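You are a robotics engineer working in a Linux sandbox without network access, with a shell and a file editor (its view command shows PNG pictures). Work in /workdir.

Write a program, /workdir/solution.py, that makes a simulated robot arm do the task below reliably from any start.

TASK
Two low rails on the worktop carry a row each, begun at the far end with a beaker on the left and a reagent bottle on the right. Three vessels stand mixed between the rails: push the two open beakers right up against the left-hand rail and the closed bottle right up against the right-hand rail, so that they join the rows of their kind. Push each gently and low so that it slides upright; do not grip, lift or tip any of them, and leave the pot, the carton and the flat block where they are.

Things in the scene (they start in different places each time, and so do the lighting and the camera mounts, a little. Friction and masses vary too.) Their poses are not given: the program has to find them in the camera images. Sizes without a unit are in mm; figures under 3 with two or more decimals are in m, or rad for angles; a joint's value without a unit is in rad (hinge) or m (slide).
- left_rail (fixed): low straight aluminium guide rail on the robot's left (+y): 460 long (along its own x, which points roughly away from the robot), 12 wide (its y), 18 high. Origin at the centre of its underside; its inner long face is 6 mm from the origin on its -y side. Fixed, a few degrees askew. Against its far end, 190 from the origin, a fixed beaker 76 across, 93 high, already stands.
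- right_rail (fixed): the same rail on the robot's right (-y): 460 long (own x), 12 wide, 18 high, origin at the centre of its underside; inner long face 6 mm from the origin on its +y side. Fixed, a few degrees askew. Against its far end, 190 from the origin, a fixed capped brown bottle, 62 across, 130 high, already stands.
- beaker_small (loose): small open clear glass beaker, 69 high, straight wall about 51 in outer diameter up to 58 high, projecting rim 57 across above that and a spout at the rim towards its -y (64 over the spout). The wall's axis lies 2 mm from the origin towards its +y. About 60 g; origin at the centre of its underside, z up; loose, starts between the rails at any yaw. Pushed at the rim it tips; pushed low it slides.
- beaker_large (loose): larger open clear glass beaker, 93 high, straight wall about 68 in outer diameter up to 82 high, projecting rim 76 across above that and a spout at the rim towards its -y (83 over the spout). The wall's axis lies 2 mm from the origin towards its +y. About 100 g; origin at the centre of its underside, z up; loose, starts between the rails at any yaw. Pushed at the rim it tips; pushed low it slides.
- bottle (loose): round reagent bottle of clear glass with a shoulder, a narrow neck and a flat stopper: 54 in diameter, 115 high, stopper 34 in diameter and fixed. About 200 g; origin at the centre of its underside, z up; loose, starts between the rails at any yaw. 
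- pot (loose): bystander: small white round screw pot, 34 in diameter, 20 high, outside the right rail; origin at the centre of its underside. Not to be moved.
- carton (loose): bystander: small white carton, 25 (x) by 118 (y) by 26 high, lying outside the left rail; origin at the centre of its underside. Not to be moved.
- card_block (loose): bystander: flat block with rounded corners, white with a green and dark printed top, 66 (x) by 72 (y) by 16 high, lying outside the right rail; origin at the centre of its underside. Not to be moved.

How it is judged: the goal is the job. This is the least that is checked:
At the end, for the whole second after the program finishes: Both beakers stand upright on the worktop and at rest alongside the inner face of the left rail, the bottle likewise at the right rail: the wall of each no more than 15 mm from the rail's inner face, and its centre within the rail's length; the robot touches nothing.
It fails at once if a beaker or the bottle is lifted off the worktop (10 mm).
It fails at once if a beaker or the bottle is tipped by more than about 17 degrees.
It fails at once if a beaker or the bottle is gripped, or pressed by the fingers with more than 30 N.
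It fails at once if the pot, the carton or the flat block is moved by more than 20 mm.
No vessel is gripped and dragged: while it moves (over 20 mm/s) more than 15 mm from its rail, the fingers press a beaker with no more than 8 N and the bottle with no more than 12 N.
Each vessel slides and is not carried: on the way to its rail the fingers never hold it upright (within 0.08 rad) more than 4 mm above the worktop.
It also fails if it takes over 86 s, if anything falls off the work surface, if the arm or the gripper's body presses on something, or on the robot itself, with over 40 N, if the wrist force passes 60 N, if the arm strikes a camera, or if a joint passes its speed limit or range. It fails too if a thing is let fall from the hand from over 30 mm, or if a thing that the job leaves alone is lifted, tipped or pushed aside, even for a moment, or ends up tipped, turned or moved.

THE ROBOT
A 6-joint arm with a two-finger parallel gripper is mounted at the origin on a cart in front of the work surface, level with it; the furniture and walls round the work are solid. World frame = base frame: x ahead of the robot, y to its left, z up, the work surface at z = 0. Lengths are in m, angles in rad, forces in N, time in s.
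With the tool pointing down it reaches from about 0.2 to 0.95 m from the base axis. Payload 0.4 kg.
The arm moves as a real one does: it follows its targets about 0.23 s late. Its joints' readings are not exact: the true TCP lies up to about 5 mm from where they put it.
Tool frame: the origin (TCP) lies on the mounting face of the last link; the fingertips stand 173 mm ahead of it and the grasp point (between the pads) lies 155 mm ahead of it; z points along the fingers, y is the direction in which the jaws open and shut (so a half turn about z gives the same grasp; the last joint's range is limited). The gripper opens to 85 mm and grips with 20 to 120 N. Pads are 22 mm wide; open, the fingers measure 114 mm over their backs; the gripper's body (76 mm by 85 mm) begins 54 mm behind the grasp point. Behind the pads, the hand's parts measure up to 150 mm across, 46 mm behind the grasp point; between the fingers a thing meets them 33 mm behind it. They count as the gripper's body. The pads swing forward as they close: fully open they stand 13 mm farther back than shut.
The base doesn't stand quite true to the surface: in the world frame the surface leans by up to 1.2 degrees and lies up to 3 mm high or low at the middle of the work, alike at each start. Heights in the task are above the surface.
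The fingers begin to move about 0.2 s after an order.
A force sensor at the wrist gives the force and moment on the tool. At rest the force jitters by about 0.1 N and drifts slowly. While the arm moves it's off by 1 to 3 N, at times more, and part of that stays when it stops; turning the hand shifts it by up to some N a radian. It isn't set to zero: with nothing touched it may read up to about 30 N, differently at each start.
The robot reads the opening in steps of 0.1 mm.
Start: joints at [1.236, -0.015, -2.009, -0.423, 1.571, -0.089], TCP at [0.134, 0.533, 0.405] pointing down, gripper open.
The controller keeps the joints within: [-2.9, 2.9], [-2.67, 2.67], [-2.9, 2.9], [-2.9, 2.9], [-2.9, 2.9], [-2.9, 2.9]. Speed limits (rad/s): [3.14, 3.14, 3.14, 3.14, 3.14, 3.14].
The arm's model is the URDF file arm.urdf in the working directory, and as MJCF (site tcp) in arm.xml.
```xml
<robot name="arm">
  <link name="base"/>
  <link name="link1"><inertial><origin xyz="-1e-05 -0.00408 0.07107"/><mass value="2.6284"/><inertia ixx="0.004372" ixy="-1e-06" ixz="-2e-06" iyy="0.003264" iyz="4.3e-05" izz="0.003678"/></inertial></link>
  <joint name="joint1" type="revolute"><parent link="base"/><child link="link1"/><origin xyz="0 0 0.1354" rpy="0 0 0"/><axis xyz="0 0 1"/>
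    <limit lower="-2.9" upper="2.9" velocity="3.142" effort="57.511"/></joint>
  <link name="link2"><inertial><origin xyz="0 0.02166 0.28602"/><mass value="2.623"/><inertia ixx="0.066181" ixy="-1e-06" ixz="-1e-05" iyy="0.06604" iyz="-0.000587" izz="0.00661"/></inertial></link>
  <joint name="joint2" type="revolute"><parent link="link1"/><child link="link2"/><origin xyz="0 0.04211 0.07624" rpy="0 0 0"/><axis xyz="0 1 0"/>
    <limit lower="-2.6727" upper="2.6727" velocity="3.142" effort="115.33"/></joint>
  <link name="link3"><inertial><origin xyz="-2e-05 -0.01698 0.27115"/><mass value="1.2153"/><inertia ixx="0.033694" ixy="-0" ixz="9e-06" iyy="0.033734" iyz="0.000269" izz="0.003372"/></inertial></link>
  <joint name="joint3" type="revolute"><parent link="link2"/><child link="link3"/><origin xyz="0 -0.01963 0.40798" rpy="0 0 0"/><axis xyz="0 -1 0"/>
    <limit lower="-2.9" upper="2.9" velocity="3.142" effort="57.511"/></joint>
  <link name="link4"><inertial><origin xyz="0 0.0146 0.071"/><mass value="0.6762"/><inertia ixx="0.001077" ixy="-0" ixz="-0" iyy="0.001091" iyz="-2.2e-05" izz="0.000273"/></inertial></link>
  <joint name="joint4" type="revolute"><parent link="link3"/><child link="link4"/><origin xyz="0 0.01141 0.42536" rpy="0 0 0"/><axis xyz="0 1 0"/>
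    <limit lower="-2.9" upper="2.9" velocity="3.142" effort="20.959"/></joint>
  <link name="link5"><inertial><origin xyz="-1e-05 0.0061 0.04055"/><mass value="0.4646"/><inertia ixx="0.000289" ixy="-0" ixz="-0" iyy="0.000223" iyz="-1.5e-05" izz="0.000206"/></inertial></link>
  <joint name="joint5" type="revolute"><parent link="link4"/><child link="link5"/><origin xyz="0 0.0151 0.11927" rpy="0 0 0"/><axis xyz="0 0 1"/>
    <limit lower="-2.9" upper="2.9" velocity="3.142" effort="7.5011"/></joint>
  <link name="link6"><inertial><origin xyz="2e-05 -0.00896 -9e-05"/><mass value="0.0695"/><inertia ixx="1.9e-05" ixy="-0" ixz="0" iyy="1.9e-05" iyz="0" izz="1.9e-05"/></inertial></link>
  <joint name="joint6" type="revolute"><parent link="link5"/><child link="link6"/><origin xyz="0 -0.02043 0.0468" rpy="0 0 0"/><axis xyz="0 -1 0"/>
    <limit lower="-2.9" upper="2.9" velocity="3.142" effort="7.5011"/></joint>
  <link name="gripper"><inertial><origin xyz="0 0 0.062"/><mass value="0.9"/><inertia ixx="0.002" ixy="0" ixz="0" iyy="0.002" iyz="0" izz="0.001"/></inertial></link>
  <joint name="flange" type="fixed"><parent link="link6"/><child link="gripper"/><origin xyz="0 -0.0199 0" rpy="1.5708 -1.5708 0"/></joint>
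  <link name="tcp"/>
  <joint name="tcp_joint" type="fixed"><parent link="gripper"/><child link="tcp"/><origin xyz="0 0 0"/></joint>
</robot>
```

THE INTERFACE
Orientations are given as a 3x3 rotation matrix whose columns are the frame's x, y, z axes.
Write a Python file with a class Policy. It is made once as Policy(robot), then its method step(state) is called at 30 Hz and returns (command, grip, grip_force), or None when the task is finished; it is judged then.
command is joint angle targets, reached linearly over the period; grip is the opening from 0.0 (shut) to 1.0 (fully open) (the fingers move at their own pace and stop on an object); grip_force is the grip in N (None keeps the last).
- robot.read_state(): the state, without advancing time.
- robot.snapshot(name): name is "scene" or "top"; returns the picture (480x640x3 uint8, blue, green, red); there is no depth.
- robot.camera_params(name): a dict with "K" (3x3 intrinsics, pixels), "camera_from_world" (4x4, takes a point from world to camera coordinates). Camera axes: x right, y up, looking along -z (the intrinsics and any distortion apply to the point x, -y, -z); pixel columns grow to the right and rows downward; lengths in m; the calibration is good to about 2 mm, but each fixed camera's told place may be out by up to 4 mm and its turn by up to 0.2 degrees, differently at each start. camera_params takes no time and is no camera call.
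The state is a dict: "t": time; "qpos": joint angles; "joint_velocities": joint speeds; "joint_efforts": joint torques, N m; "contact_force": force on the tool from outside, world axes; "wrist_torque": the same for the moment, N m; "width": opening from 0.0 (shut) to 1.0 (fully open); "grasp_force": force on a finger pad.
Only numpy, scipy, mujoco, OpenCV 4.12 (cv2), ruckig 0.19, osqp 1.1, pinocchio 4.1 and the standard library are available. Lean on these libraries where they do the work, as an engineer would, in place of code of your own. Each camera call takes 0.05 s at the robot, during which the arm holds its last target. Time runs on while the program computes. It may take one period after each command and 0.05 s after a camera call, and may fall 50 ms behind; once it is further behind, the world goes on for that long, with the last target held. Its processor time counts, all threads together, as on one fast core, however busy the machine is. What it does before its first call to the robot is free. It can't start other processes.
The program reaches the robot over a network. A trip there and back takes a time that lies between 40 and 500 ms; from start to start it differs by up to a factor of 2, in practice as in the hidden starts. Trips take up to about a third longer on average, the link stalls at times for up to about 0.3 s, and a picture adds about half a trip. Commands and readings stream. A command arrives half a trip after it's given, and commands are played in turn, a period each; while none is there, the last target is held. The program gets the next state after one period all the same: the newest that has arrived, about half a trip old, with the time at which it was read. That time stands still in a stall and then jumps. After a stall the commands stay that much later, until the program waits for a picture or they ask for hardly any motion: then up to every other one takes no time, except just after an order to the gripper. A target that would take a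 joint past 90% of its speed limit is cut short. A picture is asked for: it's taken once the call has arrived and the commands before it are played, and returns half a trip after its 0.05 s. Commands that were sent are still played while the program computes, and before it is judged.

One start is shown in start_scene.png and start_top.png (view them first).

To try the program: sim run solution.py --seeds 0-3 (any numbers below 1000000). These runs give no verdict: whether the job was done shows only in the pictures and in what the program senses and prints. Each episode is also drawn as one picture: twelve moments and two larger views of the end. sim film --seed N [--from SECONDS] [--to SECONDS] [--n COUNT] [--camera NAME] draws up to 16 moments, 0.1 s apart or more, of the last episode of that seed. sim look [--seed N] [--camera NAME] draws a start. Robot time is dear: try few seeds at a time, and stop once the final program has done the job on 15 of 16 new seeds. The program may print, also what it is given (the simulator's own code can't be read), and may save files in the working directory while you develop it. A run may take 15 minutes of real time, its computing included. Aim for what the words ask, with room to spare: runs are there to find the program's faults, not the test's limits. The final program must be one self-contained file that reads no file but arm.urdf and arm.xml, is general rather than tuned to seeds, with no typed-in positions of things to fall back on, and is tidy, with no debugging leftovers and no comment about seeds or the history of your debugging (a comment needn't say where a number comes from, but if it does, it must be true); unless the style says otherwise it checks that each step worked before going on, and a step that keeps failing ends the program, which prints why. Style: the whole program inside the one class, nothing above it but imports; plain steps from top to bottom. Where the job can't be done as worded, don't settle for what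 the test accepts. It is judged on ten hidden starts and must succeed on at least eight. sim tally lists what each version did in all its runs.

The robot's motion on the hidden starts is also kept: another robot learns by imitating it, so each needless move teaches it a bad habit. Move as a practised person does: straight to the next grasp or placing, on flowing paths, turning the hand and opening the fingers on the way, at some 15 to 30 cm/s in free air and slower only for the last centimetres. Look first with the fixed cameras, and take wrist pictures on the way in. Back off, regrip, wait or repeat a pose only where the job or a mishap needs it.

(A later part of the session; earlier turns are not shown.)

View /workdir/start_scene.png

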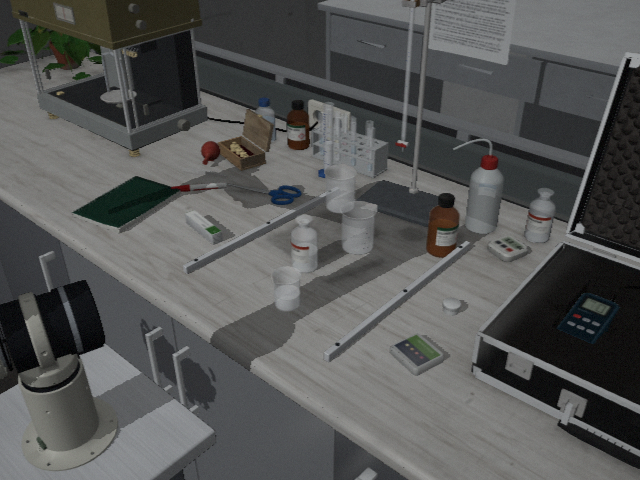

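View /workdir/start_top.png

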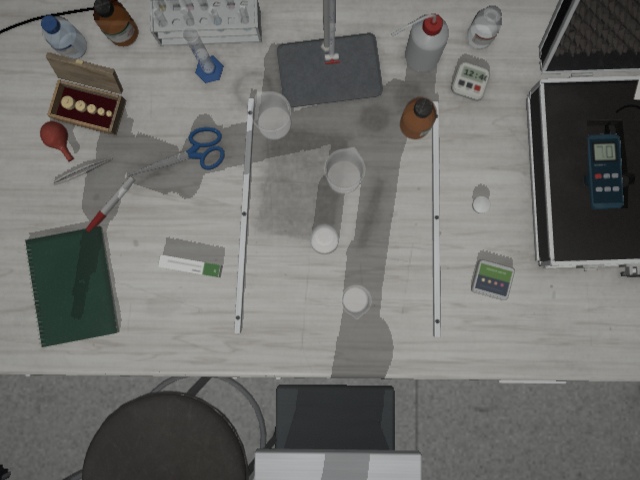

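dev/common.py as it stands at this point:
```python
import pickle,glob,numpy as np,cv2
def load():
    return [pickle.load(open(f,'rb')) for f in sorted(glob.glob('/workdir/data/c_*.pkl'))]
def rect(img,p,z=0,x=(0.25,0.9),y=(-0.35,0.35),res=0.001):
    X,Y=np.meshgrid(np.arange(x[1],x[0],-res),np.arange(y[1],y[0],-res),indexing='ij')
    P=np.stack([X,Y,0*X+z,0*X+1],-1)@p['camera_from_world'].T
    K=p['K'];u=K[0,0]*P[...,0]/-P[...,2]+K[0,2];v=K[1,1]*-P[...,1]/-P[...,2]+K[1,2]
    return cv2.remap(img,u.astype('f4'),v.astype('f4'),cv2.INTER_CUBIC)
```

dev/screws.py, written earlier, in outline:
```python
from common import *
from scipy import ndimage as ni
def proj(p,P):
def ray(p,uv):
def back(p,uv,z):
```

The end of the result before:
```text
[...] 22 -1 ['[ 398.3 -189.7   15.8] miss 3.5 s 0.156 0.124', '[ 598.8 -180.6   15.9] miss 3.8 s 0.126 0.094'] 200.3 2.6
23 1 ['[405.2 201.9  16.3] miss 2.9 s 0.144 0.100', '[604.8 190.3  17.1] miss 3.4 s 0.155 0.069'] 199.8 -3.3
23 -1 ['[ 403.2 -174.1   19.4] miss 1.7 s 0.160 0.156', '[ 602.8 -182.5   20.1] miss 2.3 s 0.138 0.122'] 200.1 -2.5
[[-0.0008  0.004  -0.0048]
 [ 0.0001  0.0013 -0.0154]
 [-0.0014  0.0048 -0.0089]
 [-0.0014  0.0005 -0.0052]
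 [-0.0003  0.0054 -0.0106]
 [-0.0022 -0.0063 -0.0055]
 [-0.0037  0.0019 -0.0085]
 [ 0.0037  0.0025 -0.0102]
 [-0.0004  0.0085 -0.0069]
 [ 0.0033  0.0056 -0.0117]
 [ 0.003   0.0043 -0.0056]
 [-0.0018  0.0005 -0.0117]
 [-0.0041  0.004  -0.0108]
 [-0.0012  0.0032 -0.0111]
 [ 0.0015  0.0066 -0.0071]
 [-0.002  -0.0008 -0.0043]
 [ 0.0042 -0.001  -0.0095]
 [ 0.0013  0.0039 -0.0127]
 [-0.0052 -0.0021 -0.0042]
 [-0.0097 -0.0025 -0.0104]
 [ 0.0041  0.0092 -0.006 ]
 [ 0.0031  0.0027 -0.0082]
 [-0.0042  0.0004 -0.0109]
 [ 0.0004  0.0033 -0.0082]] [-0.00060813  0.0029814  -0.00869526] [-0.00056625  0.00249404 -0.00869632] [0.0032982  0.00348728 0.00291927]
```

```bash
cd /workdir/dev; cat > zoom.py <<'E'
from common import *
D=load()
T=[]
for i,(u,v) in [(17,(170+160/1.55,130+200/1.55)),(4,(170+143/1.55,130+190/1.55)),(1,(170+165/1.55,130+205/1.55)),(0,(170+163/1.55,130+225/1.55)),(10,(170+140/1.55,130+200/1.55))]:
    u=int(u);v=int(v);a=D[i]['scene'][0][v-40:v+40,u-24:u+24];a=cv2.normalize(a,None,0,255,cv2.NORM_MINMAX)
    T.append(cv2.resize(a,None,fx=8,fy=8,interpolation=cv2.INTER_CUBIC))
cv2.imwrite('/tmp/z.png',np.hstack(T))
E
python zoom.py
```

View /tmp/z.png

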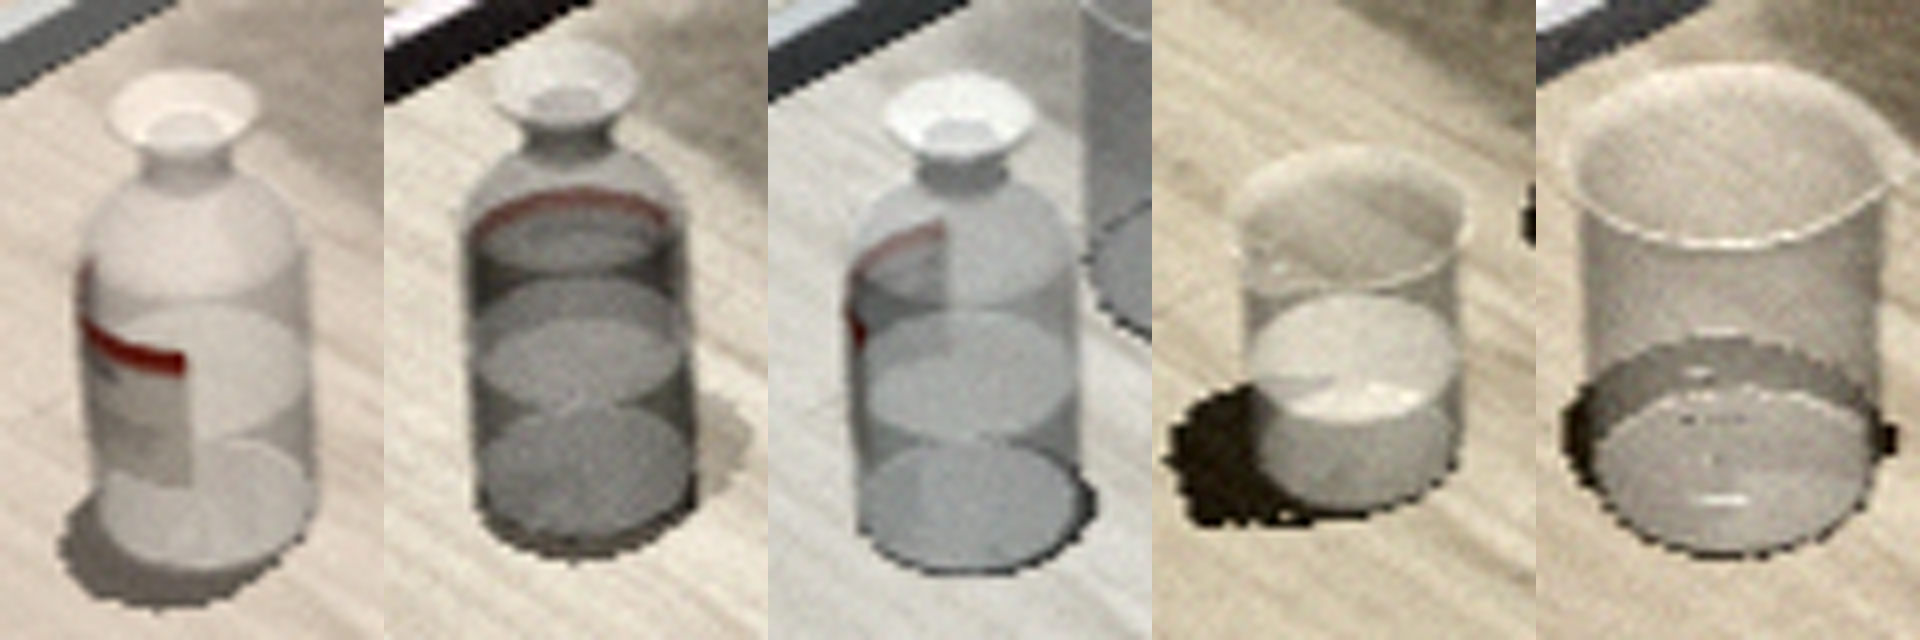

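```bash
cd /workdir/dev; cat > per.py <<'E'
import itertools,time
from common import *
class Per:
    V={'large beaker':dict(radius=.034,wall=.082,rings=[(.0335,.002),(.038,.092)]),
       'small beaker':dict(radius=.0255,wall=.058,rings=[(.025,.002),(.0285,.068)]),
       'bottle':dict(radius=.027,wall=.072,rings=[(.0265,.002),(.027,.072),(.017,.114)])}
    BINS=12
    def setup(s,d):
        s.cam={}
        for n in('top','scene'):
            p=d[n+'_p'];s.cam[n]=p['K']@np.diag([1,-1,-1])@p['camera_from_world'][:3]
        s.pics={n:d[n][0] for n in s.cam}
    def project(s,n,P):
        h=P@s.cam[n][:,:3].T+s.cam[n][:,3];return h[...,:2]/h[...,2:]
    def spots(s,n):
        from screws import blobs
        uv,st=blobs(s.pics[n]);P=s.cam[n]
        H=np.c_[P[:,0],P[:,1],P[:,2]*.018+P[:,3]]
        return cv2.perspectiveTransform(uv[None],np.linalg.inv(H))[0],st
    def rails(s):
        a,sa=s.spots('top');b,sb=s.spots('scene');A=[];B=[]
        for side in(1,-1):
            k=np.nonzero((a[:,1]*side>.12)&(a[:,1]*side<.28)&(a[:,0]>.3)&(a[:,0]<.65))[0]
            _,i,j=max((min(sa[i],sa[j]),i,j) for i in k for j in k if abs(np.linalg.norm(a[j]-a[i])-.2)<.005 and a[j,0]-a[i,0]>.19)
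            for m in(i,j):
                A.append(a[m]);B.append(b[np.argmax(sb*(np.linalg.norm(b-a[m],axis=1)<.025))])
        A=np.array(A);B=np.array(B);W=A+(B-A).mean(0)/2
        for n,X in(('top',A),('scene',B)):
            M=np.linalg.lstsq(np.c_[W,np.ones(4)],X,rcond=None)[0].T
            T=np.eye(4);T[:2,[0,1,3]]=M;s.cam[n]=s.cam[n]@T
        s.W=W
    def edges(s,n):
        g=cv2.GaussianBlur(np.log(s.pics[n].astype('f4').mean(2)+8),(0,0),s.sig[n])
        gx=cv2.Sobel(g,-1,1,0)/8;gy=cv2.Sobel(g,-1,0,1)/8
        m=np.hypot(gx,gy);w=m/(m+s.c[n])/(m*m+1e-12)
        return np.stack([(gx*gx-gy*gy)*w,2*gx*gy*w],-1)
    sig={'top':.6,'scene':.7};c={'top':.015,'scene':.02}
    def outline(s,v,n,c,step=.004):
        P=[];T=[]
        for r,z in v['rings']:
            a=np.linspace(0,2*np.pi,int(2*np.pi*r/step),endpoint=False)
            P.append(np.c_[r*np.cos(a),r*np.sin(a),z+0*a]);T.append(np.c_[-np.sin(a),np.cos(a),0*a])
        if n=='scene' and v['wall']:
            eye=-np.linalg.solve(s.cam[n][:,:3],s.cam[n][:,3]);d=c-eye[:2];d=np.array([-d[1],d[0]])/np.linalg.norm(d)*v['radius']
            z=np.arange(.006,v['wall'],step/2)
            for k in(1,-1):
                P.append(np.c_[np.tile(k*d,(len(z),1)),z]);T.append(np.tile([0,0,1.],(len(z),1)))
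        P=np.vstack(P);T=np.vstack(T);C=np.r_[c,0]
        t=s.project(n,C+P+1e-3*T)-s.project(n,C+P);a=2*np.arctan2(t[:,1],t[:,0])
        return P,-np.c_[np.cos(a),np.sin(a)]
    def match(s,v,C,names=('top','scene'),step=.004):
        out=[]
        for n in names:
            P,N=s.outline(v,n,C.mean(0),step);M=s.cam[n].astype('f4')
            a=C.astype('f4')@M[:,:2].T+M[:,3];b=P.astype('f4')@M[:,:3].T
            w=1/(a[:,2,None]+b[:,2])
            e=cv2.remap(s.E[n],(a[:,0,None]+b[:,0])*w,(a[:,1,None]+b[:,1])*w,cv2.INTER_LINEAR)
            out.append(e.reshape(len(C),-1)@N.astype('f4').ravel()/len(N))
        return np.array(out)
    def grid(s,c,h,st):
        g=np.arange(-h,h+1e-9,st);return c+np.stack(np.meshgrid(g,g),-1).reshape(-1,2)
    def find(s):
        s.E={n:s.edges(n) for n in s.cam};W=s.W
        xs=np.arange(W[0,0]-.05,W[1,0]+.12,.002);ys=np.arange(W[2:,1].max()+.03,W[:2,1].min()-.03,.002)
        G=np.stack(np.meshgrid(xs,ys,indexing='ij'),-1);s.cand={}
        for k,v in s.V.items():
            S=s.match(v,G.reshape(-1,2)).mean(0).reshape(G.shape[:2])
            pk=np.argwhere(S==cv2.dilate(S,np.ones((15,15))));pk=pk[np.argsort(-S[tuple(pk.T)])[:5]];L=[]
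            for p in pk:
                C=s.grid(G[tuple(p)],.003,.0005);m=s.match(v,C,step=.002);i=m.mean(0).argmax();L.append((m[:,i].mean(),C[i],m[:,i]))
            s.cand[k]=L
        R=sorted((c for c in itertools.product(*s.cand.values()) if all(np.linalg.norm(a[1]-b[1])>.05 for a,b in itertools.combinations(c,2))),key=lambda c:-sum(a[0] for a in c))
        s.margin=sum(a[0] for a in R[0])-sum(a[0] for a in R[1])
        return dict(zip(s.V,R[0]))
if __name__=='__main__':
    T=[];res=[]
    for i,d in enumerate(load()):
        p=Per();p.setup(d);t=time.process_time();p.rails();r=p.find();t=time.process_time()-t
        print(i,f'{t:.2f} m{p.margin:.2f}',*[f"{k[:5]} {(x[1]*1e3).round()} {x[2].round(2)}" for k,x in r.items()]);res.append(r)
        im=cv2.resize(d['scene'][0],None,fx=2,fy=2,interpolation=cv2.INTER_CUBIC)
        for (k,x),col in zip(r.items(),[(0,0,255),(0,255,0),(255,0,0)]):
            P,_=p.outline(p.V[k],'scene',x[1],.008)
            for u in p.project('scene',P+np.r_[x[1],0]): cv2.circle(im,tuple((u*2+.5).round().astype(int)),1,col,-1)
        T.append(im[330:660,480:800])
    cv2.imwrite('/tmp/o.png',np.vstack([np.hstack(T[i:i+6]) for i in range(0,24,6)]))
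    pickle.dump(res,open('/tmp/res.pkl','wb'))
E
python per.py
```

View /tmp/o.png

```text
0 2.64 m0.11 large [569. -11.] [0.54 0.38] small [437.  -4.] [0.61 0.36] bottl [686.  18.] [0.54 0.32]
1 1.87 m0.12 large [544.  33.] [0.71 0.56] small [686.   4.] [0.63 0.39] bottl [432.   8.] [0.64 0.56]
2 1.83 m0.14 large [445.  18.] [0.59 0.59] small [559.   1.] [0.61 0.4 ] bottl [676.  37.] [0.57 0.35]
3 1.58 m0.04 large [549. -34.] [0.55 0.48] small [448.   5.] [0.57 0.36] bottl [683.  -9.] [0.56 0.37]
4 2.06 m0.00 large [669.  -5.] [0.55 0.46] small [549.  33.] [0.61 0.37] bottl [441.  31.] [0.63 0.56]
5 1.95 m0.08 large [556. -19.] [0.63 0.52] small [682.  29.] [0.52 0.33] bottl [435.  -2.] [0.58 0.61]
6 2.01 m0.08 large [448.  24.] [0.57 0.53] small [552. -29.] [0.58 0.37] bottl [667.  -0.] [0.57 0.57]
7 1.74 m0.07 large [563. -30.] [0.33 0.41] small [434. -19.] [0.47 0.39] bottl [685.   3.] [0.47 0.41]
8 1.96 m0.07 large [552.  26.] [0.44 0.44] small [685.  34.] [0.54 0.28] bottl [440.  20.] [0.6  0.49]
9 1.88 m0.15 large [437.   9.] [0.5  0.54] small [667. -24.] [0.61 0.29] bottl [569. -27.] [0.66 0.47]
10 2.00 m0.10 large [431.  25.] [0.46 0.48] small [679. -14.] [0.58 0.22] bottl [559.  31.] [0.62 0.36]
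11 1.79 m0.09 large [667.   6.] [0.56 0.42] small [562. -22.] [0.63 0.28] bottl [437.  -0.] [0.53 0.54]
12 2.05 m0.11 large [665.  32.] [0.6  0.49] small [441.  32.] [0.52 0.48] bottl [562.  35.] [0.66 0.47]
13 1.77 m0.05 large [556.  29.] [0.46 0.31] small [682.  44.] [0.59 0.28] bottl [440. -30.] [0.63 0.45]
14 2.01 m0.09 large [554.  34.] [0.6  0.42] small [438.  19.] [0.6  0.37] bottl [683. -32.] [0.62 0.43]
15 2.00 m0.12 large [553.  35.] [0.58 0.47] small [435. -24.] [0.51 0.45] bottl [683.  21.] [0.56 0.43]
16 2.13 m0.13 large [571. -12.] [0.41 0.35] small [447. -25.] [0.6  0.34] bottl [672. -12.] [0.51 0.51]
17 1.76 m0.10 large [686.  28.] [0.55 0.43] small [553.  -4.] [0.53 0.38] bottl [439.  12.] [0.57 0.54]
18 2.14 m0.17 large [443.  15.] [0.52 0.53] small [683. -30.] [0.68 0.29] bottl [552.   8.] [0.66 0.42]
19 2.03 m0.09 large [544. -33.] [0.59 0.5 ] small [433.  -6.] [0.54 0.38] bottl [680.   5.] [0.63 0.41]
20 1.89 m0.13 large [559.  21.] [0.55 0.48] small [444. -16.] [0.56 0.33] bottl [679.   4.] [0.62 0.5 ]
21 1.98 m0.15 large [561.   7.] [0.55 0.27] small [686.   5.] [0.54 0.42] bottl [446. -43.] [0.56 0.28]
22 1.62 m0.13 large [676.  -8.] [0.4  0.47] small [433. -36.] [0.54 0.42] bottl [554. -26.] [0.66 0.45]
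23 1.93 m0.04 large [554.  12.] [0.6  0.43] small [436.  14.] [0.54 0.4 ] bottl [689. -40.] [0.55 0.44]
```

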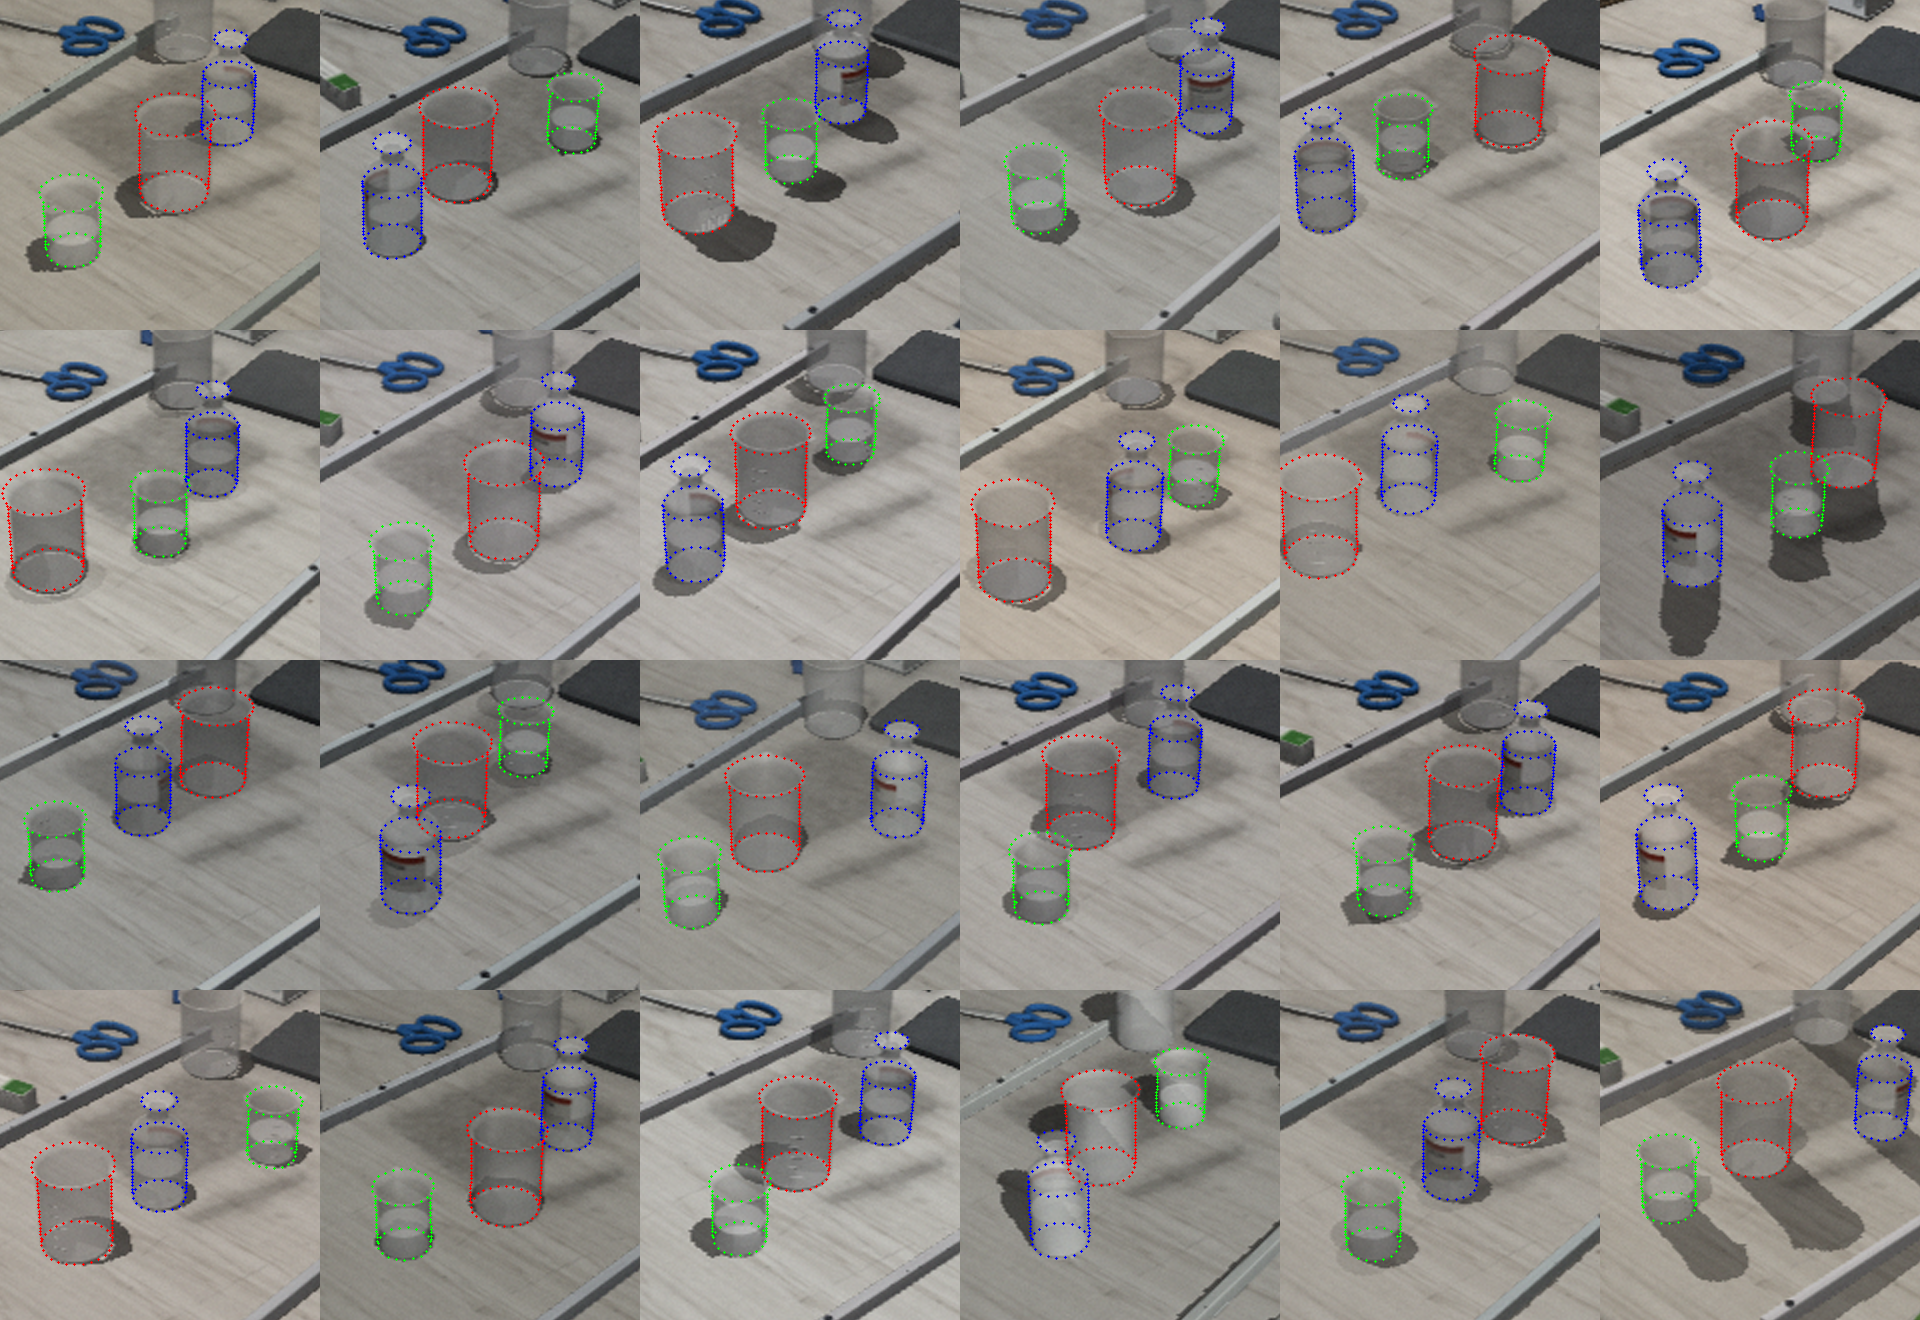

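```bash
cd /workdir/dev; cat > rz.py <<'E'
from per import *
res=pickle.load(open('/tmp/res.pkl','rb'))
rs=np.arange(.008,.044,.0005);zs=np.arange(-.006,.124,.001)
M={k:np.zeros((2,len(zs),len(rs))) for k in Per.V}
a=np.linspace(0,2*np.pi,60,endpoint=False)
R,Z,A=np.meshgrid(rs,zs,a);P=np.stack([R*np.cos(A),R*np.sin(A),Z],-1);T=np.stack([-np.sin(A),np.cos(A),0*A],-1)
for d,r in zip(load(),res):
    p=Per();p.setup(d);p.rails();E={n:p.edges(n) for n in p.cam}
    for k in r:
      for j,n in enumerate(('top','scene')):
        C=np.r_[r[k][1],0];u=p.project(n,C+P);t=p.project(n,C+P+1e-3*T)-u;an=2*np.arctan2(t[...,1],t[...,0])
        e=cv2.remap(E[n],u.reshape(-1,60,2).astype('f4'),None,1).reshape(u.shape)
        M[k][j]-=(e[...,0]*np.cos(an)+e[...,1]*np.sin(an)).mean(-1)/24
from scipy import ndimage as ni
for k,m in M.items():
    S=m[1];pk=np.argwhere((S==ni.maximum_filter(S,7))&(S>.15))
    print(k,[(round(rs[j]*1e3,1),round(zs[i]*1e3),m[:,i,j].round(2).tolist()) for i,j in pk])
cv2.imwrite('/tmp/z.png',cv2.resize(np.clip(np.hstack([x[::-1] for m in M.values() for x in m])*350,0,255).astype('u1'),None,fx=4,fy=6,interpolation=0))
E
python rz.py
```

View /tmp/z.png

```text
large beaker [(np.float64(19.0), -6, [0.04, 0.19]), (np.float64(34.0), 2, [0.53, 0.49]), (np.float64(34.0), 46, [0.45, 0.19]), (np.float64(33.0), 88, [0.47, 0.44]), (np.float64(37.5), 92, [0.57, 0.39]), (np.float64(8.5), 112, [-0.01, 0.17])]
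small beaker [(np.float64(23.0), 0, [0.58, 0.36]), (np.float64(38.5), 15, [0.16, 0.21]), (np.float64(9.0), 16, [0.01, 0.25]), (np.float64(13.5), 18, [0.06, 0.26]), (np.float64(22.0), 28, [0.68, 0.54]), (np.float64(24.0), 64, [0.55, 0.37]), (np.float64(8.0), 83, [0.05, 0.15])]
bottle [(np.float64(16.5), -5, [0.27, 0.27]), (np.float64(26.0), 0, [0.66, 0.47]), (np.float64(28.0), 27, [0.58, 0.18]), (np.float64(18.0), 35, [0.41, 0.28]), (np.float64(24.5), 41, [0.67, 0.4]), (np.float64(14.0), 49, [0.16, 0.21]), (np.float64(27.5), 68, [0.59, 0.22]), (np.float64(23.0), 78, [0.61, 0.38]), (np.float64(10.5), 97, [0.18, 0.48]), (np.float64(8.0), 107, [0.11, 0.28]), (np.float64(24.5), 108, [0.44, 0.16]), (np.float64(16.0), 114, [0.46, 0.64])]
```

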